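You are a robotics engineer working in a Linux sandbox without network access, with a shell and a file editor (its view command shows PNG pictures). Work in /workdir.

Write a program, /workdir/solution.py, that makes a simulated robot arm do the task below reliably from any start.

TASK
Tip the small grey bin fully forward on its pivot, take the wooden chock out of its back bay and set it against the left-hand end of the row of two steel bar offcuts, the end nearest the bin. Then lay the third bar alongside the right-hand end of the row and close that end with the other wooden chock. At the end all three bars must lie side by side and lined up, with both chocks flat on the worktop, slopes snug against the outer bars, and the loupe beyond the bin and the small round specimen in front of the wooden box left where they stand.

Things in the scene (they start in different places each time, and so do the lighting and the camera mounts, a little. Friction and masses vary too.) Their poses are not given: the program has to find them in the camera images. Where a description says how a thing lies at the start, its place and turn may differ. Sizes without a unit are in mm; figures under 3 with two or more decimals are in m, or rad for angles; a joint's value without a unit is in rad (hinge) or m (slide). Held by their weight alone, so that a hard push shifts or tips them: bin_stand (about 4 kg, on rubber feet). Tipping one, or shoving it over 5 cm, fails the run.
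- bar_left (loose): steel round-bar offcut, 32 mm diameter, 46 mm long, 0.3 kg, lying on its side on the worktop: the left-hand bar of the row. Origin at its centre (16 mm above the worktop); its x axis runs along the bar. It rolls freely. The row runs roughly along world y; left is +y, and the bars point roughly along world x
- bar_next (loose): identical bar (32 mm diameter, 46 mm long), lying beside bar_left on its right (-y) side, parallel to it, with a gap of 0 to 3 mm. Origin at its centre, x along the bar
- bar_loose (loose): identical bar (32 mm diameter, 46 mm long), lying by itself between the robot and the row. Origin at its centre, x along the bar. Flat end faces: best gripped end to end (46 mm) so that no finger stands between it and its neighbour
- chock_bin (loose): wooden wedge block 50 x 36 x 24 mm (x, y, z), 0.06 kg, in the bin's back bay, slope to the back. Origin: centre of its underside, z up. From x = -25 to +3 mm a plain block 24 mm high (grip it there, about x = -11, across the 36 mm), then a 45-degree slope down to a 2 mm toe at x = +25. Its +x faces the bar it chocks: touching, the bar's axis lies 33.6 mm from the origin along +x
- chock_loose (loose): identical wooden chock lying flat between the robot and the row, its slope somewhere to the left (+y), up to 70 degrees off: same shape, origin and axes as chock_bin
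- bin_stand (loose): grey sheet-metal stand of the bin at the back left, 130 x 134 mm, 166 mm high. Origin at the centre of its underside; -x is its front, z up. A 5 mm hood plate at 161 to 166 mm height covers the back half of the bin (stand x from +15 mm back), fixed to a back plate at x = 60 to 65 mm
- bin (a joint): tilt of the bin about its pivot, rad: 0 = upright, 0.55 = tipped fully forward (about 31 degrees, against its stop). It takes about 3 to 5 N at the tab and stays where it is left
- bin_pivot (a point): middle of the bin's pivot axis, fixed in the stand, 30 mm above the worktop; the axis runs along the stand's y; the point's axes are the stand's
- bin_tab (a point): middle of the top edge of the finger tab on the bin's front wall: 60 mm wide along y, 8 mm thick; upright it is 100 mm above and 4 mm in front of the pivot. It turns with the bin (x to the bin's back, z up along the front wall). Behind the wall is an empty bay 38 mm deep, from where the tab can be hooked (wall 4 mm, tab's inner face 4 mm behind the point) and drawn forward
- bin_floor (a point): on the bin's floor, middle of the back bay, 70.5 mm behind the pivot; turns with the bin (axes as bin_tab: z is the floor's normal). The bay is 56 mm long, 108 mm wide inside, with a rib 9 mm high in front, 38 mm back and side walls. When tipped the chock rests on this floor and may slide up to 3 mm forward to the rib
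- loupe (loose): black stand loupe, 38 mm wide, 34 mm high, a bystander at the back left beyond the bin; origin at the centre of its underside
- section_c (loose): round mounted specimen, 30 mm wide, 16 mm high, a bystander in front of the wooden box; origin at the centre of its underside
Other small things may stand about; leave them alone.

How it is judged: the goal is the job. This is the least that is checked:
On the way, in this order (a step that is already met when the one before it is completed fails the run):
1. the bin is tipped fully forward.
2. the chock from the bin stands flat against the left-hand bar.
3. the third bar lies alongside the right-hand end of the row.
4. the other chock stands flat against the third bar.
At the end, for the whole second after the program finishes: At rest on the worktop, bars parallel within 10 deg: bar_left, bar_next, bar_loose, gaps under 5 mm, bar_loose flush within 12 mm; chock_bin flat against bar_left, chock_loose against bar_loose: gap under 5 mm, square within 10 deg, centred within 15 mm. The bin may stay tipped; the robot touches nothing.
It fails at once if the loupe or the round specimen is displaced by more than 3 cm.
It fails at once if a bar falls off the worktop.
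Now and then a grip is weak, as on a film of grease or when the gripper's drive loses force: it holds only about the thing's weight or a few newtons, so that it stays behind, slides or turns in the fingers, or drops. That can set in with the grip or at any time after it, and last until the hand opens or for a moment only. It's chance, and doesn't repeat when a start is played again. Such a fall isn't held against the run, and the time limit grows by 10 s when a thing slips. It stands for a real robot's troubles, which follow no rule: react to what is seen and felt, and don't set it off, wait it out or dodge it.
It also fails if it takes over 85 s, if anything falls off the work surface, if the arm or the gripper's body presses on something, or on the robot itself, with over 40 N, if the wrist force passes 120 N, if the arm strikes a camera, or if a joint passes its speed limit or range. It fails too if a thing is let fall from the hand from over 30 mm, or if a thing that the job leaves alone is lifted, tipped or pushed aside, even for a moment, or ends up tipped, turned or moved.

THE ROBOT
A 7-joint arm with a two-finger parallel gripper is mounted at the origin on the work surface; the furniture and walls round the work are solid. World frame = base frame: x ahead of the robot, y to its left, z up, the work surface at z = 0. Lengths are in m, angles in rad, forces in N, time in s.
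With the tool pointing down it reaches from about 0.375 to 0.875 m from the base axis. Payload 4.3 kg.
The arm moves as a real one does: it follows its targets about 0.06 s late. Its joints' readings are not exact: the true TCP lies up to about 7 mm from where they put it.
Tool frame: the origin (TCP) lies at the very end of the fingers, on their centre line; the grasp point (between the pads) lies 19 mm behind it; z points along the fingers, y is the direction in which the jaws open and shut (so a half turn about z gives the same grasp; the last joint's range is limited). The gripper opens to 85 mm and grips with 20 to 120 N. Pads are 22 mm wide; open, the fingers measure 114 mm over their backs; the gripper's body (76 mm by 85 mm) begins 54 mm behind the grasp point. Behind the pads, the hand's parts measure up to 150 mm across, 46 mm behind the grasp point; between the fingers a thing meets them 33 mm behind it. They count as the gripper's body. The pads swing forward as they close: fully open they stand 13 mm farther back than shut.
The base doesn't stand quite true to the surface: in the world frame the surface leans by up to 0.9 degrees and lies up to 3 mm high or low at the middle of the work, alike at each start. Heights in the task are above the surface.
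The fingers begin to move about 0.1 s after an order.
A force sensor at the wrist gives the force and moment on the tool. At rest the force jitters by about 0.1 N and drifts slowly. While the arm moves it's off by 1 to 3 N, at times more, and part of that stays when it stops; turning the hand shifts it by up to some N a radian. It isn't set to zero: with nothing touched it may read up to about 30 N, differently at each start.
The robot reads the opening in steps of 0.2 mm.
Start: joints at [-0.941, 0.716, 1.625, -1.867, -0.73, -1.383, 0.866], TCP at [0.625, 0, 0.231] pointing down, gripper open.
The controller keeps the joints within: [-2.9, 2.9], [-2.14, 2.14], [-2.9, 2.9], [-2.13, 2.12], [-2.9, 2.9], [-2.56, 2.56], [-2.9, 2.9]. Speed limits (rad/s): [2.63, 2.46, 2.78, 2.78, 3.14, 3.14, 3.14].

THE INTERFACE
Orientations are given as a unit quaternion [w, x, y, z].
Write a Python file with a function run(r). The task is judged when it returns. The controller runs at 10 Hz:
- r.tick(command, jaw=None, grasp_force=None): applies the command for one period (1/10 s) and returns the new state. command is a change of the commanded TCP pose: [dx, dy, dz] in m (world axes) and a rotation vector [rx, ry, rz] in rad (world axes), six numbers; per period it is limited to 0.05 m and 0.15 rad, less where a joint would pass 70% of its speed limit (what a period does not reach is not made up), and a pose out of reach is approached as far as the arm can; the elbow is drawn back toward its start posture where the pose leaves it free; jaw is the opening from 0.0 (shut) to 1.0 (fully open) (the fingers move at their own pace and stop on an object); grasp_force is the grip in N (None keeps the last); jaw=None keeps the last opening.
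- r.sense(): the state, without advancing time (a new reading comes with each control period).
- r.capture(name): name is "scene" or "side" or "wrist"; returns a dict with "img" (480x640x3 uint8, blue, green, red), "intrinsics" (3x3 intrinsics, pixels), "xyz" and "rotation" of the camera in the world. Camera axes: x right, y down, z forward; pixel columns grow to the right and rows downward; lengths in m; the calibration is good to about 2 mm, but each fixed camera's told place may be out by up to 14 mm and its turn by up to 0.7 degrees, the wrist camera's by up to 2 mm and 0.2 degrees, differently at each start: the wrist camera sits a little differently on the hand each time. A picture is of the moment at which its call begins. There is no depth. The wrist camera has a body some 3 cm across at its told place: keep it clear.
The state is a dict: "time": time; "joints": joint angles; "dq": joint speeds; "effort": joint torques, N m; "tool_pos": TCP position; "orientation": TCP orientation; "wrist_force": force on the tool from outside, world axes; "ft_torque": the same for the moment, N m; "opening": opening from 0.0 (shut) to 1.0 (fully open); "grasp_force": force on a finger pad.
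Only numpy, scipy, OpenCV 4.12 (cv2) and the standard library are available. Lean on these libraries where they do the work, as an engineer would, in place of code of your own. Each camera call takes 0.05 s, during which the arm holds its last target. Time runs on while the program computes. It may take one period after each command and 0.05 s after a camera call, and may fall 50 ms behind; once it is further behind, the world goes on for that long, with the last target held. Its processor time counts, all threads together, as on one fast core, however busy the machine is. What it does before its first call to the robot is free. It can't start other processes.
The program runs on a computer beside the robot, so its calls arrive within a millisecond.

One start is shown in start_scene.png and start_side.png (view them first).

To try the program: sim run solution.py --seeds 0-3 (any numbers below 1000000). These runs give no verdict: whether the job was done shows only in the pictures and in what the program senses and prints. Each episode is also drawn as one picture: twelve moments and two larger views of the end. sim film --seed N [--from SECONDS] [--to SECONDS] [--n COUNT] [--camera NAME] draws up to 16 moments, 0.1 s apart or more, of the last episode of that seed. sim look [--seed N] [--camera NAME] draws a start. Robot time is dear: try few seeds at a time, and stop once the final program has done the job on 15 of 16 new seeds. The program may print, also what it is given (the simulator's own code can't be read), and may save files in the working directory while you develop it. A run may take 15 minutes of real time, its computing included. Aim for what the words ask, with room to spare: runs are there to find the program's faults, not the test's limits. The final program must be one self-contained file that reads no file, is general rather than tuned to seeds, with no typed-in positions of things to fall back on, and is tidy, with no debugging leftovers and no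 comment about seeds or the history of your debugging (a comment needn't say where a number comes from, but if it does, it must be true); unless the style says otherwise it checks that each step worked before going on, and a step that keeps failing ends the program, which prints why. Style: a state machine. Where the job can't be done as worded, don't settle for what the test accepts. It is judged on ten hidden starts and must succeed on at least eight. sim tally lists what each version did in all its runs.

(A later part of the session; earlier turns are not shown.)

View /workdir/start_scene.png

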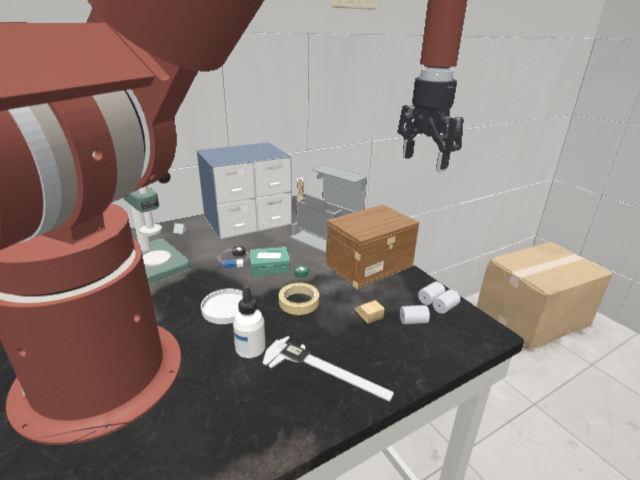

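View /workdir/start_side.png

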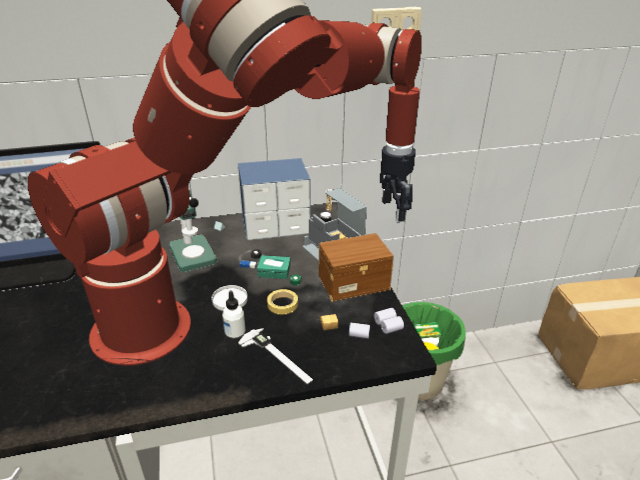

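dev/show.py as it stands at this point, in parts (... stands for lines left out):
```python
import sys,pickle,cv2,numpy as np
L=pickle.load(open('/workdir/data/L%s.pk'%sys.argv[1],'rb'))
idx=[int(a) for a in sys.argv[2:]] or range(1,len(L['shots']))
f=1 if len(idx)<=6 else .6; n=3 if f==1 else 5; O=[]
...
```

```bash
cd /workdir; cat > dev/wrap.py <<'E'

# ---- dev wrapper
import pickle
np.set_printoptions(precision=4,suppress=True,linewidth=170)
_n=[-1]; _F=[None]
def _log(*a): pickle.dump(a,_F[0]); _F[0].flush()
def DBG(view,name,score,share,solids,poses):
    print('      ',_n[0],name,np.round(score,2),round(share,2),*[coordinates(T)[:5] for T in poses])
    _log('dbg',(_n[0],[view.project(s) for s in solids],share))
class _R:
    def __init__(s,r): s.r=r
    def sense(s): return s.r.sense()
    def tick(s,c,**k):
        st=s.r.tick(c,**k); _log('ticks',(np.array(c),k,st)); return st
    def capture(s,n):
        c=s.r.capture(n); _n[0]+=1; _log('shots',(c,s.r.sense())); return c
_run=run
def run(r):
    tag='%05d'%(abs(r.capture('scene')['xyz'][0])*1e5); print('TAG',tag)
    _F[0]=open('/workdir/data/L%s.pk'%tag,'wb')
    _run(_R(r))
E
cat >> dev/u.py <<'E'
def load(tag):
    L={'ticks':[],'shots':[],'dbg':[]}; f=open('/workdir/data/L%s.pk'%tag,'rb')
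    try:
        while 1: k,v=pickle.load(f); L[k].append(v)
    except EOFError: return L
E
sed -i "s/^L=pickle.load.*/from u import load; L=load(sys.argv[1])/" dev/show.py
cat > dev/exp.py <<'E'

def run(r):
    a=Arm(r)
    def go(*w,speed=.3,wait=10):
        for T in a.path(w,speed): a.step(T)
        a.wait(wait)
    a.jaw=0
    go(BIN_SURVEY); st=find_stand(a.look()); pivot=st@PIVOT
    def hook(tilt): return pivot @ pose(pitch=-tilt) @ pose(z=0.082, pitch=tilt) @ pose(0.011)
    go(raised(hook(-.1),.03)); a.look(); go(hook(-.1),speed=.08,wait=5); a.look()
    rest=a.force
    for t in np.r_[np.linspace(-.06,.4,12),np.arange(.41,.75,.01)]:
        a.step(hook(t)); f=(rest-a.force)@-pivot[:3,0]; tip = apply(inv(pivot) @ a.hand, (-0.011, 0, 0))
        print('%.2f %.3f %.1f'%(t,np.arctan2(-tip[0], tip[2]),f),a.force-rest)
        if f>15: break
    a.look(); a.step(a.target@pose(.006))
    go(raised(a.target, 0.03), st @ pose(-0.085, 0, 0.165, pitch=-0.2),speed=.2); a.jaw=.047; a.look()
    go(st @ pose(-0.045, 0, 0.15, pitch=-0.3),speed=.1);a.look()
    go(pose(.55,-.12,.17,-1.57)); go(pose(.55,-.12,.08,-1.57),speed=.15); a.look()
    go(pose(.55,-.13,.08,-1.57),speed=.02); a.look()
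    go(pose(.55,-.131,.08,-1.57),speed=.02); a.look()
    go(pose(.55,-.18,.08,1.57)); a.look()
E
cat solution.py dev/exp.py dev/wrap.py > dev/t.py; sim run dev/t.py --seeds 0
cat > dev/tr.py <<'E'
from u import *
import sys
L=load(sys.argv[1]); a,b=map(float,sys.argv[2:4]); P=np.array(L['shots'][0][1]['tool_pos'])
for c,k,s in L['ticks']:
    P=P+c[:3]
    if a<=s['time']<=b: print('%.2f'%s['time'],np.round(c[:3]*1e3,1),'err',np.round((s['tool_pos']-P)*1e3,1),'F',np.round(s['wrist_force']-L['ticks'][0][2]['wrist_force'],1),'%.1f %.0f'%(s['opening']*85,s['grasp_force']),'dq %.2f'%np.abs(s['dq']).max(),np.round(s['joints'],2) if len(sys.argv)>4 else '')
E
cd dev; python3 tr.py 04050 0 30 j
```

```text
seed 0: ran (25.3 s)
  peaks (forces smoothed over 0.04 s; joint_speed as a share of its limit): {'wrist_N': 57.15, 'joint_speed': 0.85}
  printed:
    TAG 04050
           1 stand 298.73 0.97 [ 0.4988  0.2156 -0.0045  0.1444  0.    ]
    -0.06 -0.114 0.6 [0.5643 0.4452 0.2041]
    -0.02 -0.087 0.1 [0.1162 0.0011 0.0135]
    0.02 -0.043 -1.0 [-0.9424 -0.528  -0.5224]
    0.07 -0.013 4.1 [ 4.6616 -3.8324 -1.6927]
    0.11 0.018 4.7 [ 5.2022 -3.1138  1.7762]
    0.15 0.053 4.0 [ 4.3287 -1.8225  4.1322]
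    0.19 0.086 4.1 [ 4.2441 -0.4495  5.1859]
    0.23 0.119 3.5 [ 3.5831 -0.4288  5.1413]
    0.27 0.153 3.9 [ 4.0449 -0.8587  5.1197]
    0.32 0.187 3.7 [ 3.779  -0.5296  5.0259]
    0.36 0.223 4.0 [ 4.261  -1.1617  5.1914]
    0.40 0.259 3.5 [ 3.8372 -2.3884  4.2059]
    0.41 0.286 3.6 [ 3.9424 -1.7596  2.2444]
    0.42 0.293 3.7 [ 4.2573 -3.3138  1.6712]
    0.43 0.296 3.9 [ 4.3953 -3.0007  2.3036]
    0.44 0.302 3.7 [ 3.7827 -0.1792  2.5242]
    0.45 0.312 2.4 [2.1715 1.6473 5.1788]
    0.46 0.327 2.8 [2.7101 1.1055 5.1902]
    0.47 0.340 2.6 [2.5529 0.324  5.8959]
    0.48 0.349 2.7 [ 2.695  -0.0256  5.9413]
    0.49 0.356 2.3 [2.2568 0.2448 5.9486]
    0.50 0.364 2.5 [ 2.5151 -0.085   5.5847]
    0.51 0.372 2.4 [2.4073 0.3114 5.6315]
    0.52 0.381 2.2 [2.2385 0.1913 5.2325]
    0.53 0.389 2.5 [2.5345 0.137  6.0528]
    0.54 0.398 2.4 [2.3683 0.0812 5.5623]
    0.55 0.406 2.5 [2.4838 0.0795 5.6847]
    0.56 0.414 2.1 [ 2.1328 -0.1749  5.6187]
    0.57 0.423 2.0 [1.9996 0.1105 5.6317]
    0.58 0.431 2.3 [ 2.3618 -0.0045  5.5002]
    0.59 0.439 2.1 [2.1437 0.0555 5.646 ]
    0.60 0.448 2.0 [2.0242 0.1787 5.6678]
    0.61 0.456 1.8 [ 1.8577 -0.0457  5.7158]
    0.62 0.465 1.8 [ 1.906  -0.3943  6.0365]
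    0.63 0.473 1.6 [ 1.6886 -0.4494  6.0171]
    0.64 0.482 1.5 [ 1.5527 -0.138   6.0552]
    0.65 0.490 1.6 [ 1.6588 -0.2754  5.6118]
    0.66 0.499 1.6 [ 1.7198 -0.733   5.425 ]
    0.67 0.507 1.7 [ 1.7815 -0.178   5.6718]
    0.68 0.516 1.4 [ 1.4488 -0.0744  5.5147]
    0.69 0.524 2.9 [ 2.987  -0.294   8.8123]
    0.70 0.528 5.8 [ 5.8725 -0.3624 20.136 ]
    0.71 0.531 9.0 [ 9.0995  0.2509 29.6115]
    0.72 0.535 11.8 [11.8425  0.5178 39.3223]
    0.73 0.538 14.4 [14.4226  0.7156 51.4181]
    0.74 0.544 19.4 [19.3899  1.7485 39.066 ]
seed 0 drawn, picture: /workdir/pics/film_6_0.png
1 run
0.20 [-5.2  8.3  1.6] err [ 4.8 -7.9 -0.9] F [0. 0. 0.] 85.1 0 dq 0.18 [-0.94  0.71  1.63 -1.87 -0.73 -1.38  0.87]
0.30 [-10.4  16.7   3.3] err [  9.1 -14.6  -1.9] F [ 0.5 -0.7  0.5] 72.9 0 dq 0.31 [-0.94  0.7   1.64 -1.88 -0.71 -1.37  0.9 ]
0.40 [-15.6  25.    4.9] err [ 10.7 -17.8  -3. ] F [-0.8 -0.2  0.8] 58.8 0 dq 0.44 [-0.93  0.67  1.66 -1.92 -0.68 -1.35  0.93]
0.50 [-15.6  25.    4.9] err [  8.9 -16.4  -2.5] F [-0.3  0.6  0.7] 43.7 0 dq 0.44 [-0.92  0.63  1.69 -1.95 -0.65 -1.33  0.98]
0.60 [-15.6  25.    4.9] err [  8.4 -15.5  -1.5] F [-1.2  0.3  0.1] 28.0 0 dq 0.43 [-0.91  0.6   1.72 -1.98 -0.62 -1.32  1.02]
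0.70 [-15.6  25.    4.9] err [  8.9 -15.5  -1.2] F [-1.1  0.3  0.2] 12.2 0 dq 0.42 [-0.89  0.56  1.75 -2.01 -0.58 -1.3   1.06]
0.80 [-15.6  25.    4.9] err [  9.1 -15.7  -1.4] F [-0.7  0.6 -0.7] 0.2 0 dq 0.40 [-0.87  0.53  1.77 -2.02 -0.55 -1.28  1.1 ]
0.90 [-15.6  25.    4.9] err [  9.  -15.8  -1.6] F [-0.8 -0.4 -0.3] 0.0 0 dq 0.40 [-0.85  0.5   1.79 -2.04 -0.52 -1.27  1.14]
1.00 [-10.4  16.7   3.3] err [ 5.1 -9.5 -0.3] F [-0.3  1.4 -0.6] 0.0 0 dq 0.27 [-0.83  0.48  1.81 -2.05 -0.49 -1.26  1.18]
1.10 [-5.2  8.3  1.6] err [ 2.  -3.1  1.3] F [-0.6  1.3  0. ] 0.0 0 dq 0.14 [-0.81  0.46  1.82 -2.05 -0.48 -1.25  1.2 ]
1.20 [0. 0. 0.] err [-0.6  1.8  1.8] F [-0.1  1.2 -0.1] 0.0 0 dq 0.01 [-0.8   0.46  1.82 -2.05 -0.47 -1.25  1.21]
1.30 [0. 0. 0.] err [-0.8  2.   1.1] F [-0.2  0.2  0.1] 0.0 0 dq 0.04 [-0.8   0.46  1.82 -2.05 -0.47 -1.25  1.21]
1.40 [0. 0. 0.] err [-0.9  2.   0.4] F [ 0.   0.9 -0.2] 0.0 0 dq 0.02 [-0.8   0.46  1.82 -2.05 -0.47 -1.25  1.21]
1.50 [0. 0. 0.] err [-0.7  1.2  0. ] F [-0.   0.7 -0. ] 0.0 0 dq 0.01 [-0.8   0.47  1.82 -2.05 -0.47 -1.25  1.21]
1.60 [0. 0. 0.] err [-0.5  0.4 -0.1] F [-0.1  0.8 -0. ] 0.0 0 dq 0.01 [-0.8   0.47  1.82 -2.05 -0.47 -1.25  1.21]
1.70 [0. 0. 0.] err [-0.3  0.1 -0.2] F [ 0.1  0.4 -0.1] 0.0 0 dq 0.00 [-0.8   0.47  1.82 -2.05 -0.47 -1.25  1.21]
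1.80 [0. 0. 0.] err [-0.3  0.  -0.2] F [ 0.1  0.6 -0. ] 0.0 0 dq 0.00 [-0.8   0.47  1.82 -2.05 -0.47 -1.25  1.21]
1.90 [0. 0. 0.] err [-0.3  0.  -0.2] F [ 0.1  0.7 -0. ] 0.0 0 dq 0.00 [-0.8   0.47  1.82 -2.05 -0.47 -1.25  1.21]
2.00 [0. 0. 0.] err [-0.3 -0.  -0.2] F [0.  0.4 0.1] 0.0 0 dq 0.00 [-0.8   0.47  1.82 -2.05 -0.47 -1.25  1.21]
2.10 [0. 0. 0.] err [-0.2  0.3 -0.2] F [0.  0.5 0. ] 0.0 0 dq 0.01 [-0.8   0.47  1.82 -2.05 -0.47 -1.25  1.21]
2.25 [-1.8  0.8 -8.9] err [2.1 0.1 7.4] F [0.  0.5 1.3] 0.0 0 dq 0.16 [-0.8   0.47  1.82 -2.05 -0.48 -1.25  1.21]
2.35 [ -3.6   1.6 -17.7] err [ 6.3 -0.4 14.8] F [0.6 0.6 1. ] 0.0 0 dq 0.36 [-0.79  0.48  1.8  -2.07 -0.49 -1.22  1.21]
2.45 [ -5.3   2.4 -26.6] err [ 5.9  2.  17.4] F [-0.4  1.7  0.4] 0.0 0 dq 1.46 [-0.74  0.48  1.73 -2.11 -0.51 -1.15  1.17]
2.55 [ -5.3   2.4 -26.6] err [ 5.3  1.1 16.6] F [ 0.   2.2 -0.6] 0.0 0 dq 2.35 [-0.63  0.43  1.53 -2.13 -0.48 -1.04  1.08]
2.65 [ -5.3   2.4 -26.6] err [  7.2 -11.5  26.6] F [ 0.3 -1.   0.5] 0.0 0 dq 2.11 [-0.48  0.39  1.3  -2.13 -0.45 -0.97  1.  ]
2.75 [ -3.6   1.6 -17.7] err [  7.1 -11.4  27.4] F [ 0.7  1.2 -0.8] 0.0 0 dq 1.50 [-0.35  0.38  1.12 -2.13 -0.45 -0.9   0.95]
2.85 [-1.8  0.8 -8.9] err [ 3.1 -6.8 20.3] F [ 0.1 -0.4  0. ] 0.0 0 dq 0.71 [-0.25  0.4   1.   -2.13 -0.45 -0.86  0.92]
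2.95 [0. 0. 0.] err [-1.2 -3.2 12.1] F [-0.3  0.6 -0.6] 0.0 0 dq 0.07 [-0.22  0.41  0.97 -2.13 -0.45 -0.85  0.91]
3.05 [0. 0. 0.] err [-1.   1.9 13. ] F [-0.2  0.1  0.5] 0.0 0 dq 0.25 [-0.23  0.41  0.99 -2.13 -0.45 -0.85  0.9 ]
3.15 [0. 0. 0.] err [ 0.6  4.1 15. ] F [ 0.   0.8 -0.2] 0.0 0 dq 0.07 [-0.24  0.41  1.   -2.13 -0.45 -0.85  0.9 ]
3.25 [0. 0. 0.] err [ 1.8  2.  15.8] F [-0.2  0.4  0.2] 0.0 0 dq 0.04 [-0.25  0.41  1.   -2.13 -0.45 -0.85  0.9 ]
3.35 [0. 0. 0.] err [ 3.  -0.4 16.3] F [-0.3 -0.1  0.3] 0.0 0 dq 0.04 [-0.25  0.41  1.   -2.12 -0.45 -0.85  0.9 ]
3.45 [0. 0. 0.] err [ 3.8 -1.7 16.7] F [-0.2  0.3  0.1] 0.0 0 dq 0.02 [-0.24  0.41  1.   -2.12 -0.45 -0.85  0.9 ]
3.55 [0. 0. 0.] err [ 3.7 -0.8 16.8] F [-0.   0.3 -0.2] 0.0 0 dq 0.03 [-0.24  0.41  0.99 -2.12 -0.45 -0.85  0.9 ]
3.65 [0. 0. 0.] err [ 3.1  0.3 16.8] F [-0.4  0.5 -0.2] 0.0 0 dq 0.02 [-0.24  0.41  0.99 -2.12 -0.45 -0.85  0.9 ]
3.75 [0. 0. 0.] err [ 2.7  1.  16.8] F [-0.1  0.5 -0.4] 0.0 0 dq 0.01 [-0.24  0.41  0.99 -2.12 -0.45 -0.85  0.9 ]
3.85 [0. 0. 0.] err [ 2.5  1.1 16.8] F [-0.2  0.4 -0.1] 0.0 0 dq 0.01 [-0.24  0.41  0.99 -2.12 -0.45 -0.85  0.9 ]
4.00 [ 0.   0.  -7.5] err [ 1.9  0.1 23.1] F [-1.   0.8  0.5] 0.0 0 dq 0.27 [-0.23  0.41  0.98 -2.12 -0.45 -0.85  0.9 ]
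4.10 [ 0.   0.  -7.5] err [ 2.6 -1.  24.4] F [0.2 0.1 0.4] 0.0 0 dq 0.47 [-0.2   0.41  0.94 -2.12 -0.46 -0.83  0.9 ]
4.20 [ 0.  -0.  -7.5] err [ 2.5 -2.7 23.2] F [ 0.4 -0.3  0.7] 0.0 0 dq 0.39 [-0.17  0.43  0.9  -2.12 -0.46 -0.81  0.9 ]
4.30 [ 0.   0.  -7.5] err [ 1.7 -2.4 22.6] F [0.  0.1 0.4] 0.0 0 dq 0.31 [-0.14  0.44  0.86 -2.12 -0.47 -0.79  0.9 ]
4.40 [0. 0. 0.] err [ 1.3 -1.8 16.6] F [-0.6  0.6 -0.5] 0.0 0 dq 0.08 [-0.13  0.45  0.84 -2.12 -0.48 -0.78  0.9 ]
4.50 [0. 0. 0.] err [ 0.9 -0.5 16. ] F [-0.   0.3 -0.1] 0.0 0 dq 0.06 [-0.12  0.45  0.84 -2.12 -0.48 -0.78  0.9 ]
4.60 [0. 0. 0.] err [ 0.9  1.6 16.4] F [-0.   0.7  0.1] 0.0 0 dq 0.04 [-0.13  0.45  0.85 -2.12 -0.48 -0.78  0.9 ]
4.70 [0. 0. 0.] err [ 1.5  1.9 16.5] F [-0.3  0.3  0.2] 0.0 0 dq 0.02 [-0.13  0.45  0.85 -2.12 -0.48 -0.78  0.9 ]
4.80 [0. 0. 0.] err [ 1.8  1.5 16.5] F [-0.2  0.4 -0.2] 0.0 0 dq 0.01 [-0.13  0.45  0.85 -2.12 -0.48 -0.78  0.9 ]
4.95 [-3.2 -0.5  0.3] err [ 6.1  2.2 16.7] F [0.4 0.8 0. ] 0.0 0 dq 0.17 [-0.13  0.45  0.85 -2.12 -0.48 -0.77  0.89]
5.05 [-3.4 -0.5  0.1] err [ 7.   1.2 16.8] F [-0.   0.4 -0.2] 0.0 0 dq 0.41 [-0.11  0.44  0.82 -2.12 -0.46 -0.76  0.88]
5.15 [-3.4 -0.5 -0. ] err [ 6.5 -1.4 17.3] F [-1.1 -0.2 -0.7] 0.0 0 dq 0.37 [-0.08  0.44  0.77 -2.12 -0.44 -0.76  0.86]
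5.25 [-3.4 -0.5 -0.2] err [ 6.9 -1.3 18.1] F [ 4.5 -3.5 -1.9] 0.0 2 dq 0.29 [-0.05  0.43  0.74 -2.12 -0.43 -0.75  0.84]
5.35 [-3.4 -0.5 -0.3] err [ 7.  -0.3 18.4] F [ 5.  -2.7  1.6] 0.0 2 dq 0.29 [-0.03  0.42  0.71 -2.12 -0.41 -0.74  0.83]
5.45 [-3.4 -0.5 -0.4] err [ 7.  -0.  18.4] F [ 4.2 -1.5  4. ] 0.0 2 dq 0.31 [-0.    0.42  0.68 -2.12 -0.39 -0.73  0.81]
5.55 [-3.3 -0.5 -0.6] err [ 7.1  0.1 18.4] F [ 4.1 -0.1  5. ] 0.0 2 dq 0.31 [ 0.02  0.42  0.65 -2.12 -0.38 -0.72  0.8 ]
5.65 [-3.3 -0.5 -0.7] err [ 7.2  0.1 18.6] F [ 3.4 -0.1  5. ] 0.0 2 dq 0.31 [ 0.05  0.42  0.62 -2.12 -0.36 -0.71  0.79]
5.75 [-3.3 -0.5 -0.9] err [ 7.2  0.2 18.7] F [ 3.9 -0.5  4.9] 0.0 2 dq 0.30 [ 0.07  0.41  0.59 -2.12 -0.35 -0.71  0.77]
5.85 [-3.2 -0.5 -1. ] err [ 7.2  0.3 18.8] F [ 3.6 -0.2  4.8] 0.0 2 dq 0.30 [ 0.1   0.41  0.56 -2.12 -0.34 -0.7   0.76]
5.95 [-3.2 -0.5 -1.1] err [ 7.1  0.4 18.9] F [ 4.1 -0.8  5. ] 0.0 2 dq 0.30 [ 0.12  0.41  0.53 -2.12 -0.32 -0.69  0.75]
6.05 [-3.2 -0.5 -1.3] err [ 6.9  0.7 19.1] F [ 3.7 -2.   4. ] 0.0 2 dq 0.30 [ 0.15  0.41  0.5  -2.12 -0.31 -0.68  0.73]
6.15 [-0.7 -0.1 -0.3] err [ 5.   0.4 18.7] F [ 3.8 -1.4  2.1] 0.0 2 dq 0.14 [ 0.17  0.41  0.48 -2.12 -0.3  -0.67  0.72]
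6.25 [-0.7 -0.1 -0.3] err [ 5.   1.2 18.9] F [ 4.1 -2.9  1.5] 0.0 2 dq 0.03 [ 0.18  0.41  0.47 -2.12 -0.29 -0.67  0.72]
6.35 [-0.7 -0.1 -0.3] err [ 5.2  2.6 19.1] F [ 4.2 -2.6  2.1] 0.0 2 dq 0.04 [ 0.18  0.41  0.47 -2.12 -0.29 -0.67  0.72]
6.45 [-0.7 -0.1 -0.3] err [ 5.5  2.5 19.3] F [3.6 0.2 2.3] 0.0 2 dq 0.08 [ 0.18  0.41  0.46 -2.12 -0.29 -0.67  0.72]
6.55 [-0.7 -0.1 -0.4] err [ 5.5  2.2 19.1] F [2. 2. 5.] -0.0 2 dq 0.08 [ 0.19  0.41  0.46 -2.12 -0.28 -0.67  0.71]
6.65 [-0.7 -0.1 -0.4] err [ 5.   1.9 18.5] F [2.5 1.5 5. ] -0.0 2 dq 0.07 [ 0.2   0.42  0.45 -2.12 -0.28 -0.67  0.71]
6.75 [-0.7 -0.1 -0.4] err [ 4.6  1.9 18. ] F [2.4 0.7 5.7] -0.0 2 dq 0.07 [ 0.2   0.42  0.44 -2.12 -0.28 -0.66  0.71]
6.85 [-0.7 -0.1 -0.4] err [ 4.6  1.9 18. ] F [2.5 0.3 5.8] -0.0 2 dq 0.07 [ 0.21  0.42  0.43 -2.12 -0.27 -0.66  0.7 ]
6.95 [-0.7 -0.1 -0.4] err [ 4.7  1.9 18.1] F [2.1 0.6 5.8] -0.0 2 dq 0.07 [ 0.21  0.42  0.43 -2.12 -0.27 -0.66  0.7 ]
7.05 [-0.7 -0.1 -0.4] err [ 4.7  1.9 18.1] F [2.4 0.3 5.4] -0.0 2 dq 0.07 [ 0.22  0.42  0.42 -2.12 -0.27 -0.66  0.7 ]
7.15 [-0.7 -0.1 -0.4] err [ 4.7  1.9 18.1] F [2.2 0.7 5.5] -0.0 2 dq 0.07 [ 0.22  0.42  0.41 -2.12 -0.27 -0.66  0.69]
7.25 [-0.7 -0.1 -0.4] err [ 4.7  2.  18.1] F [2.1 0.6 5.1] -0.0 2 dq 0.07 [ 0.23  0.42  0.41 -2.12 -0.26 -0.65  0.69]
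7.35 [-0.7 -0.1 -0.4] err [ 4.7  2.  18.1] F [2.4 0.5 5.9] -0.0 2 dq 0.07 [ 0.24  0.42  0.4  -2.12 -0.26 -0.65  0.69]
7.45 [-0.7 -0.1 -0.4] err [ 4.7  2.  18.1] F [2.2 0.4 5.4] -0.0 2 dq 0.06 [ 0.24  0.42  0.39 -2.12 -0.26 -0.65  0.69]
7.55 [-0.7 -0.1 -0.4] err [ 4.7  2.  18.2] F [2.3 0.4 5.5] -0.0 2 dq 0.07 [ 0.25  0.42  0.39 -2.12 -0.25 -0.65  0.68]
7.65 [-0.7 -0.1 -0.4] err [ 4.8  2.  18.2] F [2.  0.2 5.4] -0.0 2 dq 0.06 [ 0.25  0.42  0.38 -2.12 -0.25 -0.65  0.68]
7.75 [-0.7 -0.1 -0.4] err [ 4.8  2.  18.2] F [1.8 0.5 5.5] -0.0 2 dq 0.06 [ 0.26  0.42  0.37 -2.12 -0.25 -0.64  0.68]
7.85 [-0.7 -0.1 -0.4] err [ 4.8  2.  18.2] F [2.2 0.4 5.3] -0.0 2 dq 0.06 [ 0.26  0.42  0.37 -2.12 -0.24 -0.64  0.67]
7.95 [-0.7 -0.1 -0.5] err [ 4.8  2.  18.2] F [2.  0.4 5.5] -0.0 2 dq 0.07 [ 0.27  0.42  0.36 -2.12 -0.24 -0.64  0.67]
8.05 [-0.7 -0.1 -0.5] err [ 4.8  2.  18.2] F [1.9 0.5 5.5] -0.0 2 dq 0.07 [ 0.28  0.43  0.36 -2.12 -0.24 -0.64  0.67]
8.15 [-0.7 -0.1 -0.5] err [ 4.8  2.  18.2] F [1.7 0.3 5.5] -0.0 2 dq 0.06 [ 0.28  0.43  0.35 -2.12 -0.23 -0.63  0.67]
8.25 [-0.7 -0.1 -0.5] err [ 4.8  2.  18.2] F [ 1.7 -0.   5.9] -0.0 2 dq 0.06 [ 0.29  0.43  0.34 -2.12 -0.23 -0.63  0.66]
8.35 [-0.7 -0.1 -0.5] err [ 4.8  2.  18.2] F [ 1.5 -0.1  5.8] -0.0 2 dq 0.06 [ 0.29  0.43  0.34 -2.12 -0.23 -0.63  0.66]
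8.45 [-0.7 -0.1 -0.5] err [ 4.8  2.  18.2] F [1.4 0.2 5.9] -0.0 2 dq 0.06 [ 0.3   0.43  0.33 -2.12 -0.22 -0.63  0.66]
8.55 [-0.6 -0.1 -0.5] err [ 4.8  2.1 18.2] F [1.5 0.1 5.4] -0.0 2 dq 0.06 [ 0.3   0.43  0.32 -2.12 -0.22 -0.63  0.65]
8.65 [-0.6 -0.1 -0.5] err [ 4.8  2.1 18.2] F [ 1.6 -0.4  5.2] -0.0 2 dq 0.06 [ 0.31  0.43  0.32 -2.12 -0.22 -0.62  0.65]
8.75 [-0.6 -0.1 -0.5] err [ 4.8  2.1 18.2] F [1.6 0.2 5.5] -0.0 2 dq 0.06 [ 0.31  0.43  0.31 -2.12 -0.21 -0.62  0.65]
8.85 [-0.6 -0.1 -0.5] err [ 4.8  2.1 18.2] F [1.3 0.3 5.3] -0.0 2 dq 0.06 [ 0.32  0.43  0.31 -2.12 -0.21 -0.62  0.65]
8.95 [-0.6 -0.1 -0.5] err [ 4.8  2.1 18.2] F [2.8 0.1 8.6] -0.0 4 dq 0.06 [ 0.32  0.43  0.3  -2.12 -0.21 -0.62  0.64]
9.05 [-0.6 -0.1 -0.5] err [ 5.2  2.2 18.4] F [ 5.7  0.  20. ] -0.0 8 dq 0.06 [ 0.33  0.44  0.29 -2.12 -0.21 -0.62  0.64]
9.15 [-0.6 -0.1 -0.5] err [ 5.6  2.2 18.7] F [ 8.9  0.6 29.4] -0.0 11 dq 0.06 [ 0.33  0.44  0.29 -2.12 -0.2  -0.61  0.64]
9.25 [-0.6 -0.1 -0.5] err [ 6.1  2.3 18.9] F [11.7  0.9 39.1] -0.0 15 dq 0.06 [ 0.34  0.44  0.28 -2.12 -0.2  -0.61  0.64]
9.35 [-0.6 -0.1 -0.5] err [ 6.5  2.4 19.2] F [14.3  1.1 51.2] -0.0 19 dq 0.06 [ 0.34  0.44  0.28 -2.12 -0.2  -0.61  0.63]
9.45 [-0.6 -0.1 -0.5] err [ 6.7  2.4 19.4] F [19.2  2.1 38.9] 0.0 18 dq 0.06 [ 0.35  0.44  0.27 -2.12 -0.2  -0.61  0.63]
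9.60 [5.9 0.9 0. ] err [ 0.9  1.6 18.5] F [14.3 -2.4 41.6] 0.0 17 dq 0.06 [ 0.35  0.44  0.27 -2.12 -0.19 -0.6   0.63]
9.70 [0.  0.  6.2] err [ 3.4  2.  12.8] F [3.6 3.6 0.7] -0.0 2 dq 0.17 [ 0.35  0.44  0.27 -2.11 -0.19 -0.61  0.62]
9.80 [-0.1 -0.  12.4] err [1.3 1.  4.8] F [-0.1  1.1 -0.8] -0.0 0 dq 0.19 [ 0.35  0.44  0.27 -2.11 -0.18 -0.63  0.62]
9.90 [-0.3 -0.  18.6] err [ 1.9  2.5 -0.1] F [-0.7  1.7 -1.7] 0.0 0 dq 0.42 [ 0.36  0.41  0.26 -2.11 -0.17 -0.64  0.61]
10.00 [-0.6 -0.1 18.6] err [4.9 4.8 3.2] F [ 0.1  2.6 -0.8] 0.0 0 dq 1.24 [ 0.43  0.36  0.18 -2.11 -0.15 -0.63  0.59]
10.10 [-0.5 -0.1 12.4] err [ 7.7  2.8 12.3] F [0.9 0.6 0.6] 0.0 0 dq 1.71 [ 0.58  0.32  0.03 -2.12 -0.11 -0.58  0.57]
10.20 [-0.2 -0.   6.2] err [ 6.7 -2.9 19.4] F [-0.7  0.1  0.5] 0.0 0 dq 1.07 [ 0.71  0.31 -0.12 -2.12 -0.09 -0.54  0.56]
10.30 [0. 0. 0.] err [ 4.3 -2.2 22.7] F [-0.2 -0.9  1.2] 0.0 0 dq 0.13 [ 0.77  0.32 -0.17 -2.12 -0.08 -0.53  0.56]
10.40 [0. 0. 0.] err [ 1.9  5.8 19. ] F [-0.8  1.4  0.3] 0.0 0 dq 0.35 [ 0.76  0.32 -0.15 -2.12 -0.08 -0.53  0.56]
10.50 [0. 0. 0.] err [ 1.6  9.3 15.8] F [-0.   1.2  0.3] 0.0 0 dq 0.12 [ 0.75  0.32 -0.13 -2.12 -0.08 -0.53  0.56]
10.60 [0. 0. 0.] err [ 2.2  5.8 15. ] F [0.4 0.1 0.4] 0.0 0 dq 0.03 [ 0.74  0.32 -0.13 -2.12 -0.08 -0.53  0.56]
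10.70 [0. 0. 0.] err [ 2.   4.2 14.8] F [0.3 0.3 0.3] 0.0 0 dq 0.01 [ 0.74  0.32 -0.13 -2.12 -0.08 -0.53  0.56]
10.80 [0. 0. 0.] err [ 2.1  3.9 14.8] F [-0.3  0.4  0.1] 0.0 0 dq 0.01 [ 0.74  0.32 -0.13 -2.12 -0.08 -0.53  0.56]
10.90 [0. 0. 0.] err [ 2.2  3.8 14.9] F [-0.   0.6  0.3] 0.0 0 dq 0.00 [ 0.74  0.32 -0.13 -2.12 -0.08 -0.53  0.56]
11.00 [0. 0. 0.] err [ 2.2  3.8 14.9] F [0.1 0.6 0.1] 0.0 0 dq 0.00 [ 0.74  0.32 -0.13 -2.12 -0.08 -0.53  0.56]
11.10 [0. 0. 0.] err [ 2.3  3.8 14.9] F [-0.1  0.3  0.2] 0.0 0 dq 0.00 [ 0.74  0.32 -0.13 -2.12 -0.08 -0.53  0.56]
< truncated 92 characters >.12 -0.08 -0.53  0.56]
11.35 [ 7.9  1.2 -3. ] err [-2.7  2.6 17.8] F [-1.5  0.2  0.5] 0.0 0 dq 0.29 [ 0.74  0.33 -0.13 -2.12 -0.08 -0.52  0.56]
11.45 [ 7.9  1.2 -3. ] err [ 0.   1.2 19.2] F [ 0.1 -0.  -0.7] 13.3 0 dq 0.37 [ 0.76  0.34 -0.16 -2.12 -0.09 -0.48  0.56]
11.55 [ 7.9  1.2 -3. ] err [-0.2 -1.2 18.2] F [-0.3  0.1  0.1] 28.2 0 dq 0.31 [ 0.77  0.36 -0.18 -2.12 -0.09 -0.45  0.56]
11.65 [ 7.9  1.2 -3. ] err [-0.9 -0.7 17.2] F [0.1 0.3 1. ] 42.9 0 dq 0.34 [ 0.79  0.38 -0.2  -2.12 -0.1  -0.42  0.57]
11.75 [ 7.9  1.2 -3. ] err [-1.1  0.2 16.9] F [ 0.  -0.6  0.3] 47.1 0 dq 0.34 [ 0.8   0.4  -0.22 -2.12 -0.1  -0.38  0.57]
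11.85 [0. 0. 0.] err [ 3.9 -0.1 14.3] F [0.2 0.2 0.1] 47.1 0 dq 0.08 [ 0.81  0.41 -0.23 -2.12 -0.1  -0.36  0.57]
11.95 [0. 0. 0.] err [ 3.8 -0.3 14.2] F [ 0.4  0.2 -0.3] 47.1 0 dq 0.02 [ 0.81  0.41 -0.23 -2.12 -0.1  -0.36  0.57]
12.05 [0. 0. 0.] err [ 4.   0.5 15.7] F [-0.2  0.5 -0.4] 47.1 0 dq 0.03 [ 0.81  0.41 -0.23 -2.12 -0.1  -0.36  0.57]
12.15 [0. 0. 0.] err [ 3.9  1.4 16.9] F [0.2 0.4 0.1] 47.1 0 dq 0.02 [ 0.81  0.41 -0.23 -2.12 -0.1  -0.36  0.57]
12.25 [0. 0. 0.] err [ 3.   1.7 17. ] F [-0.   0.8  0.1] 47.1 0 dq 0.01 [ 0.82  0.4  -0.23 -2.12 -0.1  -0.36  0.58]
12.35 [0. 0. 0.] err [ 2.5  1.8 16.8] F [-0.   0.6  0. ] 47.1 0 dq 0.01 [ 0.82  0.4  -0.23 -2.12 -0.1  -0.36  0.58]
12.45 [0. 0. 0.] err [ 2.3  1.8 16.8] F [-0.4  0.6  0.2] 47.1 0 dq 0.01 [ 0.82  0.4  -0.24 -2.12 -0.1  -0.36  0.58]
12.55 [0. 0. 0.] err [ 2.4  1.2 16.9] F [-0.1  0.7  0.4] 47.1 0 dq 0.01 [ 0.82  0.4  -0.24 -2.12 -0.1  -0.36  0.58]
12.65 [0. 0. 0.] err [ 2.5  0.9 17. ] F [0.  0.6 0.2] 47.1 0 dq 0.00 [ 0.82  0.4  -0.24 -2.12 -0.1  -0.36  0.58]
12.75 [0. 0. 0.] err [ 2.5  0.8 17. ] F [-0.2  0.5  0.2] 47.1 0 dq 0.00 [ 0.82  0.4  -0.24 -2.12 -0.1  -0.36  0.58]
12.90 [ 2.3 -7.8  0.6] err [-1.   6.1 16.1] F [-0.2  1.2 -0.3] 47.1 0 dq 0.19 [ 0.82  0.4  -0.24 -2.12 -0.1  -0.37  0.59]
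13.00 [  4.6 -15.7   1.2] err [-6.9 10.6 14.9] F [-0.7 -0.1 -0. ] 47.1 0 dq 0.36 [ 0.81  0.41 -0.25 -2.12 -0.09 -0.4   0.61]
13.10 [  6.8 -23.5   1.7] err [-8.4 15.6 15.1] F [ 0.1  2.3 -0.5] 47.1 0 dq 0.50 [ 0.8   0.42 -0.27 -2.09 -0.07 -0.44  0.66]
13.20 [  6.8 -23.5   1.7] err [-6.6 15.1 15.9] F [-0.4  0.7  1. ] 47.1 0 dq 0.51 [ 0.76  0.43 -0.3  -2.05 -0.04 -0.49  0.7 ]
13.30 [  6.8 -23.5   1.7] err [-5.3 14.5 16.1] F [ 1.7  0.4 -0.9] 47.1 0 dq 0.49 [ 0.72  0.45 -0.32 -2.01 -0.01 -0.54  0.75]
13.40 [  6.8 -23.5   1.7] err [-5.5 14.5 15.7] F [ 0.9  0.5 -0.3] 47.1 0 dq 0.49 [ 0.68  0.47 -0.33 -1.97  0.02 -0.59  0.79]
13.50 [  6.8 -23.5   1.7] err [-5.7 14.6 15.6] F [-0.6  1.1 -0.5] 47.1 0 dq 0.56 [ 0.63  0.49 -0.34 -1.93  0.04 -0.63  0.83]
13.60 [  6.8 -23.5   1.7] err [-5.4 13.9 15.8] F [-0.   1.1 -1.6] 47.1 0 dq 0.67 [ 0.57  0.5  -0.34 -1.9   0.06 -0.68  0.88]
13.70 [  6.8 -23.5   1.7] err [-5.4 11.6 16.4] F [ 0.2 -0.1 -0.1] 47.1 0 dq 0.77 [ 0.49  0.51 -0.33 -1.86  0.07 -0.73  0.94]
13.80 [  6.8 -23.5   1.7] err [-5.6 11.6 16.4] F [-0.7 -1.8  1.4] 47.1 0 dq 0.86 [ 0.41  0.52 -0.31 -1.83  0.07 -0.77  1.01]
13.90 [  6.8 -23.5   1.7] err [-5.9 13.7 16. ] F [-0.8 -0.9  0.4] 47.1 0 dq 0.89 [ 0.32  0.52 -0.27 -1.8   0.07 -0.81  1.08]
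14.00 [  6.8 -23.5   1.7] err [-6.  15.1 15.9] F [-0.4  1.2  1.8] 47.1 0 dq 0.89 [ 0.23  0.52 -0.23 -1.77  0.07 -0.84  1.15]
14.10 [  6.8 -23.5   1.7] err [-5.8 15.  16.2] F [-0.2  1.   2. ] 47.1 0 dq 0.87 [ 0.15  0.53 -0.19 -1.73  0.07 -0.88  1.22]
14.20 [  6.8 -23.5   1.7] err [-5.7 14.8 16.3] F [0.3 0.5 0.3] 47.1 0 dq 0.85 [ 0.06  0.54 -0.15 -1.7   0.07 -0.91  1.29]
14.30 [  4.6 -15.7   1.2] err [-3.5  8.6 16.6] F [ 0.8 -0.1  0.4] 47.1 0 dq 0.72 [-0.02  0.54 -0.11 -1.67  0.07 -0.93  1.36]
14.40 [ 2.3 -7.8  0.6] err [-1.4  1.7 16.1] F [ 1.2 -2.2 -0.1] 47.1 0 dq 0.52 [-0.08  0.54 -0.07 -1.66  0.05 -0.95  1.41]
14.50 [0. 0. 0.] err [ 1.8 -3.4 15.8] F [ 0.9 -0.6  0.3] 47.1 0 dq 0.50 [-0.12  0.54 -0.02 -1.66  0.03 -0.95  1.44]
14.60 [0. 0. 0.] err [ 1.8 -1.  16.4] F [0.5 0.1 0.2] 47.1 0 dq 0.51 [-0.16  0.52  0.03 -1.68 -0.01 -0.95  1.47]
14.70 [0. 0. 0.] err [-0.1  1.9 16.8] F [ 0.3  0.  -0.2] 47.1 0 dq 0.48 [-0.19  0.51  0.08 -1.7  -0.03 -0.95  1.5 ]
14.80 [0. 0. 0.] err [-0.3  2.3 17.1] F [ 0.3 -0.2  0.1] 47.1 0 dq 0.47 [-0.22  0.5   0.13 -1.71 -0.06 -0.95  1.52]
14.90 [0. 0. 0.] err [ 0.   1.8 17.2] F [ 0.2 -0.5 -0. ] 47.1 0 dq 0.46 [-0.25  0.49  0.17 -1.73 -0.09 -0.94  1.54]
15.00 [0. 0. 0.] err [-0.   1.6 17. ] F [ 0.3 -0.3 -0.1] 47.1 0 dq 0.45 [-0.29  0.48  0.22 -1.74 -0.11 -0.94  1.57]
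15.10 [0. 0. 0.] err [-0.2  1.6 16.8] F [ 0.5 -0.   0.1] 47.1 0 dq 0.45 [-0.32  0.47  0.26 -1.76 -0.13 -0.94  1.59]
15.20 [0. 0. 0.] err [-0.3  1.5 16.7] F [ 0.2 -0.4  0. ] 47.1 0 dq 0.43 [-0.35  0.46  0.31 -1.77 -0.16 -0.94  1.61]
15.30 [0. 0. 0.] err [-0.3  1.5 16.7] F [ 0.4 -0.3  0. ] 47.1 0 dq 0.42 [-0.38  0.46  0.35 -1.79 -0.18 -0.94  1.63]
15.40 [0. 0. 0.] err [-0.3  1.4 16.7] F [ 0.3 -0.3  0.1] 47.1 0 dq 0.41 [-0.42  0.45  0.39 -1.8  -0.19 -0.94  1.65]
15.50 [ 0.   0.  -4.3] err [ 0.1  1.3 20. ] F [ 0.4 -0.5  0.8] 47.1 0 dq 0.39 [-0.45  0.45  0.43 -1.81 -0.21 -0.94  1.67]
15.60 [ 0.   0.  -8.6] err [ 1.3  0.9 24.4] F [ 0.9 -0.8  0.7] 47.1 0 dq 0.35 [-0.47  0.45  0.47 -1.83 -0.24 -0.92  1.69]
15.70 [  0.    0.  -12.9] err [ 2.1  0.4 28.7] F [ 0.4 -0.2  1. ] 47.1 0 dq 0.30 [-0.5   0.45  0.5  -1.85 -0.26 -0.9   1.72]
15.80 [  0.    0.  -12.9] err [ 2.5  0.4 27. ] F [0.9 0.4 0.4] 47.1 0 dq 0.30 [-0.51  0.47  0.53 -1.88 -0.29 -0.87  1.75]
15.90 [  0.    0.  -12.9] err [ 0.9  0.8 23.6] F [ 0.8 -0.  -0.4] 47.1 0 dq 0.27 [-0.53  0.49  0.54 -1.9  -0.32 -0.84  1.77]
16.00 [  0.    0.  -12.9] err [ 0.7  0.9 22. ] F [ 0.2 -0.2  0.7] 47.1 0 dq 0.27 [-0.53  0.51  0.55 -1.91 -0.35 -0.82  1.79]
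16.10 [  0.    0.  -12.9] err [ 1.6  0.7 22.3] F [ 1.  -0.3  0.1] 47.1 0 dq 0.26 [-0.54  0.53  0.55 -1.93 -0.37 -0.79  1.81]
16.20 [ 0.   0.  -8.6] err [ 1.8  0.7 19.7] F [ 0.4 -0.8 -0.9] 47.1 0 dq 0.18 [-0.54  0.55  0.55 -1.94 -0.39 -0.77  1.83]
16.30 [ 0.   0.  -4.3] err [ 0.9  1.  16.7] F [ 0.4 -0.7 -0.6] 47.1 0 dq 0.10 [-0.54  0.56  0.56 -1.94 -0.41 -0.75  1.84]
16.40 [0. 0. 0.] err [ 1.3  1.2 14.7] F [-0.3 -0.7  0.3] 47.1 0 dq 0.07 [-0.54  0.56  0.56 -1.95 -0.42 -0.75  1.85]
16.50 [0. 0. 0.] err [ 2.7  1.8 15.3] F [ 0.5 -0.   0.1] 47.1 0 dq 0.08 [-0.55  0.56  0.57 -1.95 -0.42 -0.75  1.85]
16.60 [0. 0. 0.] err [ 3.7  1.6 16.3] F [ 0.4 -0.3  0.2] 47.1 0 dq 0.06 [-0.55  0.56  0.58 -1.95 -0.42 -0.75  1.86]
16.70 [0. 0. 0.] err [ 3.7  1.1 16.8] F [ 0.2 -0.  -0. ] 47.1 0 dq 0.04 [-0.56  0.56  0.58 -1.95 -0.43 -0.75  1.86]
16.80 [0. 0. 0.] err [ 3.5  0.9 16.9] F [ 0.4 -0.1  0.1] 47.1 0 dq 0.04 [-0.56  0.56  0.59 -1.95 -0.43 -0.75  1.86]
16.90 [0. 0. 0.] err [ 3.7  1.1 16.8] F [ 0.6 -0.   0. ] 47.1 0 dq 0.05 [-0.56  0.56  0.59 -1.96 -0.43 -0.75  1.87]
17.00 [0. 0. 0.] err [ 3.6  1.2 16.8] F [ 0.4 -0.3  0. ] 47.1 0 dq 0.04 [-0.57  0.56  0.59 -1.96 -0.44 -0.75  1.87]
17.10 [0. 0. 0.] err [ 3.1  1.1 16.8] F [0.6 0.  0.3] 47.1 0 dq 0.04 [-0.57  0.56  0.6  -1.96 -0.44 -0.75  1.87]
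17.20 [0. 0. 0.] err [ 2.9  1.  16.7] F [ 0.5 -0.4  0.1] 47.1 0 dq 0.03 [-0.57  0.56  0.6  -1.96 -0.44 -0.75  1.88]
17.30 [0. 0. 0.] err [ 2.8  1.  16.7] F [ 0.2 -0.3  0. ] 47.1 0 dq 0.03 [-0.57  0.56  0.6  -1.96 -0.44 -0.75  1.88]
17.45 [ 0.  -1.7  0. ] err [ 2.6  2.2 16.7] F [ 0.2 -0.1 -0.1] 47.1 0 dq 0.03 [-0.58  0.56  0.61 -1.96 -0.44 -0.75  1.88]
17.55 [ 0.  -1.7 -0. ] err [ 2.5  2.  16.9] F [ 0.4  0.2 -0.6] 47.1 0 dq 0.06 [-0.58  0.56  0.61 -1.96 -0.45 -0.76  1.88]
17.65 [-0.  -1.7  0. ] err [ 2.6  1.6 17.2] F [ 0.3  0.1 -0.5] 47.1 0 dq 0.06 [-0.59  0.56  0.61 -1.96 -0.45 -0.76  1.88]
17.75 [ 0.  -1.7  0. ] err [ 2.6  1.5 17.4] F [ 0.2 -0.  -0.1] 47.1 0 dq 0.05 [-0.59  0.56  0.62 -1.96 -0.45 -0.76  1.88]
17.85 [ 0.  -1.7 -0. ] err [ 2.7  1.4 17.7] F [ 0.4  0.3 -0.3] 47.1 0 dq 0.05 [-0.6   0.56  0.62 -1.96 -0.45 -0.76  1.88]
17.95 [ 0.  -1.7  0. ] err [ 2.7  1.3 17.9] F [0.3 0.5 0.3] 47.1 0 dq 0.05 [-0.6   0.56  0.62 -1.96 -0.45 -0.76  1.87]
18.05 [0. 0. 0.] err [ 2.8  0.1 18. ] F [ 0.4 -0.3  0.2] 47.1 0 dq 0.03 [-0.61  0.56  0.63 -1.96 -0.46 -0.76  1.87]
18.15 [0. 0. 0.] err [ 3.3  0.2 17.8] F [ 0.4 -0.2  0.1] 47.1 0 dq 0.03 [-0.61  0.56  0.63 -1.96 -0.46 -0.76  1.87]
18.25 [0. 0. 0.] err [ 3.8  0.7 17.6] F [ 0.1 -0.4  0.1] 47.1 0 dq 0.03 [-0.61  0.56  0.63 -1.96 -0.46 -0.76  1.88]
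18.35 [0. 0. 0.] err [ 3.4  1.  17.2] F [ 0.5 -0.3  0.1] 47.1 0 dq 0.03 [-0.61  0.56  0.64 -1.96 -0.46 -0.76  1.88]
18.45 [0. 0. 0.] err [ 2.7  1.  16.8] F [ 0.1 -0.3  0.1] 47.1 0 dq 0.02 [-0.62  0.56  0.64 -1.97 -0.46 -0.76  1.88]
18.55 [0. 0. 0.] err [ 2.6  1.  16.8] F [ 0.4 -0.2  0.3] 47.1 0 dq 0.02 [-0.62  0.56  0.64 -1.97 -0.46 -0.76  1.88]
18.65 [0. 0. 0.] err [ 2.7  0.9 16.8] F [ 0.4 -0.1 -0.1] 47.1 0 dq 0.02 [-0.62  0.56  0.64 -1.97 -0.47 -0.76  1.88]
18.75 [0. 0. 0.] err [ 2.7  0.9 16.9] F [ 0.5 -0.3  0.1] 47.1 0 dq 0.02 [-0.62  0.56  0.64 -1.97 -0.47 -0.76  1.88]
18.85 [0. 0. 0.] err [ 2.7  0.9 16.8] F [ 0.4 -0.3  0.2] 47.1 0 dq 0.02 [-0.62  0.56  0.65 -1.97 -0.47 -0.76  1.89]
18.95 [0. 0. 0.] err [ 2.6  0.9 16.8] F [ 0.5 -0.2  0.1] 47.1 0 dq 0.02 [-0.62  0.56  0.65 -1.97 -0.47 -0.76  1.89]
19.10 [ 0. -1.  0.] err [ 2.6  1.7 16.9] F [ 0.5 -0.2  0.2] 47.1 0 dq 0.02 [-0.62  0.56  0.65 -1.97 -0.47 -0.76  1.89]
19.20 [0. 0. 0.] err [ 2.5  0.8 16.8] F [ 0.3 -0.3  0.3] 47.1 0 dq 0.02 [-0.63  0.56  0.65 -1.97 -0.47 -0.76  1.89]
19.30 [0. 0. 0.] err [ 2.8  0.6 16.8] F [ 0.1 -0.1  0. ] 47.1 0 dq 0.02 [-0.63  0.56  0.65 -1.97 -0.47 -0.77  1.89]
19.40 [0. 0. 0.] err [ 2.9  0.8 16.8] F [ 0.2 -0.4 -0.2] 47.1 0 dq 0.02 [-0.63  0.56  0.65 -1.97 -0.47 -0.77  1.89]
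19.50 [0. 0. 0.] err [ 2.5  1.  16.7] F [ 0.3 -0.1  0.1] 47.1 0 dq 0.01 [-0.63  0.56  0.66 -1.97 -0.47 -0.77  1.89]
19.60 [0. 0. 0.] err [ 2.4  1.  16.6] F [ 0.6 -0.   0.1] 47.1 0 dq 0.01 [-0.63  0.56  0.66 -1.97 -0.48 -0.77  1.89]
19.70 [0. 0. 0.] err [ 2.6  1.  16.7] F [ 0.5 -0.1 -0.2] 47.1 0 dq 0.01 [-0.63  0.56  0.66 -1.97 -0.48 -0.77  1.89]
19.80 [0. 0. 0.] err [ 2.6  0.9 16.7] F [0.5 0.2 0.2] 47.1 0 dq 0.01 [-0.63  0.56  0.66 -1.97 -0.48 -0.77  1.89]
19.90 [0. 0. 0.] err [ 2.6  0.9 16.7] F [ 0.2 -0.   0.1] 47.1 0 dq 0.01 [-0.63  0.56  0.66 -1.97 -0.48 -0.77  1.89]
20.00 [0. 0. 0.] err [ 2.6  0.9 16.7] F [ 0.5 -0.   0.2] 47.1 0 dq 0.01 [-0.63  0.56  0.66 -1.97 -0.48 -0.77  1.89]
20.10 [0. 0. 0.] err [ 2.6  0.9 16.7] F [ 0.3 -0.1  0.3] 47.1 0 dq 0.01 [-0.63  0.56  0.66 -1.97 -0.48 -0.77  1.89]
20.25 [ 0.  -0.6  0. ] err [ 2.6  1.2 16.8] F [ 0.2 -0.1 -0. ] 47.1 0 dq 0.39 [-0.64  0.56  0.67 -1.97 -0.48 -0.77  1.88]
20.35 [ 0.  -1.3  0. ] err [ 2.7  1.4 17.2] F [ 0.  -0.2 -0.1] 47.1 0 dq 0.67 [-0.65  0.56  0.68 -1.98 -0.49 -0.77  1.83]
20.45 [ 0.  -1.9  0. ] err [ 2.9  2.2 17.3] F [-0.1  0.6 -0.1] 47.1 0 dq 1.01 [-0.67  0.57  0.71 -1.98 -0.51 -0.78  1.75]
20.55 [ 0.  -1.9  0. ] err [ 3.1  2.4 17.3] F [ 0.1 -0.2 -0.2] 47.1 0 dq 1.03 [-0.7   0.57  0.74 -1.99 -0.53 -0.79  1.64]
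20.65 [ 0.  -1.9  0. ] err [ 3.   2.4 17.2] F [ 0.7 -0.3 -0.3] 47.1 0 dq 1.03 [-0.73  0.57  0.78 -2.   -0.55 -0.79  1.54]
20.75 [ 0.  -1.9  0. ] err [ 2.8  2.  17.2] F [-0.7  0.  -0.9] 47.1 0 dq 1.03 [-0.75  0.57  0.81 -2.01 -0.56 -0.8   1.44]
20.85 [ 0.  -1.9  0. ] err [ 2.8  1.8 17.1] F [ 0.5 -0.2  0.8] 47.1 0 dq 1.03 [-0.78  0.58  0.84 -2.01 -0.58 -0.81  1.33]
20.95 [ 0.  -1.9  0. ] err [ 2.8  1.8 17.2] F [-0.4 -0.3  0.4] 47.1 0 dq 1.03 [-0.8   0.58  0.87 -2.02 -0.6  -0.82  1.23]
21.05 [ 0.  -1.9  0. ] err [ 2.8  1.9 17.2] F [-0.4  0.3  0.1] 47.1 0 dq 1.03 [-0.83  0.59  0.9  -2.03 -0.62 -0.83  1.13]
21.15 [ 0.  -1.9  0. ] err [ 2.8  1.9 17.2] F [0.8 0.8 0.3] 47.1 0 dq 1.04 [-0.85  0.59  0.93 -2.03 -0.64 -0.84  1.02]
21.25 [ 0.  -1.9  0. ] err [ 2.8  1.8 17.2] F [1.3 0.4 0.3] 47.1 0 dq 1.03 [-0.87  0.6   0.96 -2.04 -0.66 -0.85  0.92]
21.35 [ 0.  -1.9  0. ] err [ 2.8  1.8 17.2] F [0.2 0.3 0.5] 47.1 0 dq 1.04 [-0.9   0.61  0.99 -2.04 -0.67 -0.87  0.81]
21.45 [ 0.  -1.9  0. ] err [ 2.8  1.8 17.2] F [-0.1  0.2  0.1] 47.1 0 dq 1.04 [-0.92  0.61  1.02 -2.05 -0.69 -0.88  0.71]
21.55 [ 0.  -1.9  0. ] err [ 2.8  1.8 17.2] F [-1.3  1.3  0.4] 47.1 0 dq 1.04 [-0.94  0.62  1.05 -2.06 -0.71 -0.89  0.6 ]
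21.65 [ 0.  -1.9  0. ] err [ 2.8  1.8 17.1] F [-0.3  1.8  0.1] 47.1 0 dq 1.05 [-0.96  0.63  1.08 -2.06 -0.72 -0.9   0.5 ]
21.75 [ 0.  -1.9  0. ] err [ 2.8  1.8 17.1] F [-0.1  1.8  0. ] 47.1 0 dq 1.06 [-0.98  0.64  1.11 -2.07 -0.74 -0.91  0.39]
21.85 [ 0.  -1.9  0. ] err [ 2.8  1.8 17.1] F [1.1 0.5 1.4] 47.1 0 dq 1.06 [-1.    0.65  1.13 -2.07 -0.76 -0.93  0.29]
21.95 [ 0.  -1.9  0. ] err [ 2.8  1.8 17.1] F [-0.   1.1  0.3] 47.1 0 dq 1.06 [-1.02  0.66  1.16 -2.08 -0.77 -0.94  0.18]
22.05 [ 0.  -1.9  0. ] err [ 2.8  1.8 17.1] F [-0.5  0.4  0.3] 47.1 0 dq 1.07 [-1.04  0.67  1.19 -2.08 -0.79 -0.95  0.07]
22.15 [ 0.  -1.9  0. ] err [ 2.7  1.8 17.1] F [-0.4  0.7 -0.7] 47.1 0 dq 1.08 [-1.06  0.68  1.21 -2.09 -0.8  -0.97 -0.04]
22.25 [ 0.  -1.9  0. ] err [ 2.7  1.8 17.1] F [-1.3  0.2  0.4] 47.1 0 dq 1.09 [-1.07  0.69  1.23 -2.09 -0.81 -0.98 -0.15]
22.35 [ 0.  -1.9  0. ] err [ 2.7  1.8 17.1] F [-0.9  1.4 -0.3] 47.1 0 dq 1.10 [-1.09  0.7   1.26 -2.1  -0.83 -0.99 -0.25]
22.45 [ 0.  -1.9  0. ] err [ 2.7  1.8 17.1] F [-0.7  1.1  0.1] 47.1 0 dq 1.10 [-1.1   0.71  1.28 -2.1  -0.84 -1.   -0.37]
22.55 [ 0.  -1.9  0. ] err [ 2.7  1.8 17. ] F [-0.9  0.1 -0.6] 47.1 0 dq 1.11 [-1.12  0.72  1.3  -2.1  -0.85 -1.02 -0.48]
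22.65 [ 0.  -1.9  0. ] err [ 2.7  1.8 17. ] F [-1.6  0.2  0.5] 47.1 0 dq 1.12 [-1.13  0.73  1.32 -2.11 -0.86 -1.03 -0.59]
22.75 [ 0.  -1.9  0. ] err [ 2.7  1.8 17. ] F [-1.1  0.5  0.7] 47.1 0 dq 1.13 [-1.14  0.74  1.34 -2.11 -0.87 -1.04 -0.7 ]
22.85 [ 0.  -1.3  0. ] err [ 2.7  1.4 16.9] F [-0.   0.6 -0.3] 47.1 0 dq 0.78 [-1.16  0.75  1.35 -2.11 -0.88 -1.05 -0.8 ]
22.95 [ 0.  -0.6  0. ] err [ 2.7  1.2 16.7] F [-1.3  0.5 -0. ] 47.1 0 dq 0.40 [-1.16  0.75  1.36 -2.11 -0.89 -1.05 -0.86]
23.05 [0. 0. 0.] err [ 2.6  0.7 16.6] F [-1.1 -0.4  0.3] 47.1 0 dq 0.02 [-1.16  0.75  1.36 -2.11 -0.89 -1.06 -0.88]
23.15 [0. 0. 0.] err [ 2.6  0.7 16.6] F [-0.7 -0.   0. ] 47.1 0 dq 0.01 [-1.16  0.75  1.36 -2.11 -0.89 -1.06 -0.88]
23.25 [0. 0. 0.] err [ 2.6  0.7 16.6] F [-0.7  0.   0.2] 47.1 0 dq 0.00 [-1.16  0.75  1.36 -2.11 -0.89 -1.06 -0.88]
23.35 [0. 0. 0.] err [ 2.6  0.7 16.6] F [-0.6  0.1  0.1] 47.1 0 dq 0.00 [-1.16  0.75  1.36 -2.11 -0.89 -1.06 -0.88]
23.45 [0. 0. 0.] err [ 2.6  0.7 16.6] F [-0.8 -0.   0.1] 47.1 0 dq 0.00 [-1.16  0.75  1.36 -2.11 -0.89 -1.06 -0.88]
23.55 [0. 0. 0.] err [ 2.6  0.7 16.6] F [-0.7  0.   0.3] 47.1 0 dq 0.00 [-1.16  0.75  1.36 -2.11 -0.89 -1.06 -0.88]
23.65 [0. 0. 0.] err [ 2.5  0.6 16.6] F [-0.9 -0.2  0. ] 47.1 0 dq 0.01 [-1.16  0.75  1.36 -2.11 -0.89 -1.06 -0.88]
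23.75 [0. 0. 0.] err [ 2.3  0.4 16.5] F [-1.1  0.1  0.1] 47.1 0 dq 0.01 [-1.16  0.75  1.36 -2.11 -0.89 -1.06 -0.88]
23.85 [0. 0. 0.] err [ 2.4  0.5 16.6] F [-0.7  0.1  0.1] 47.1 0 dq 0.01 [-1.16  0.75  1.36 -2.11 -0.89 -1.06 -0.88]
23.95 [0. 0. 0.] err [ 2.5  0.7 16.8] F [-0.5 -0.  -0.1] 47.1 0 dq 0.00 [-1.16  0.75  1.36 -2.11 -0.89 -1.06 -0.88]
```

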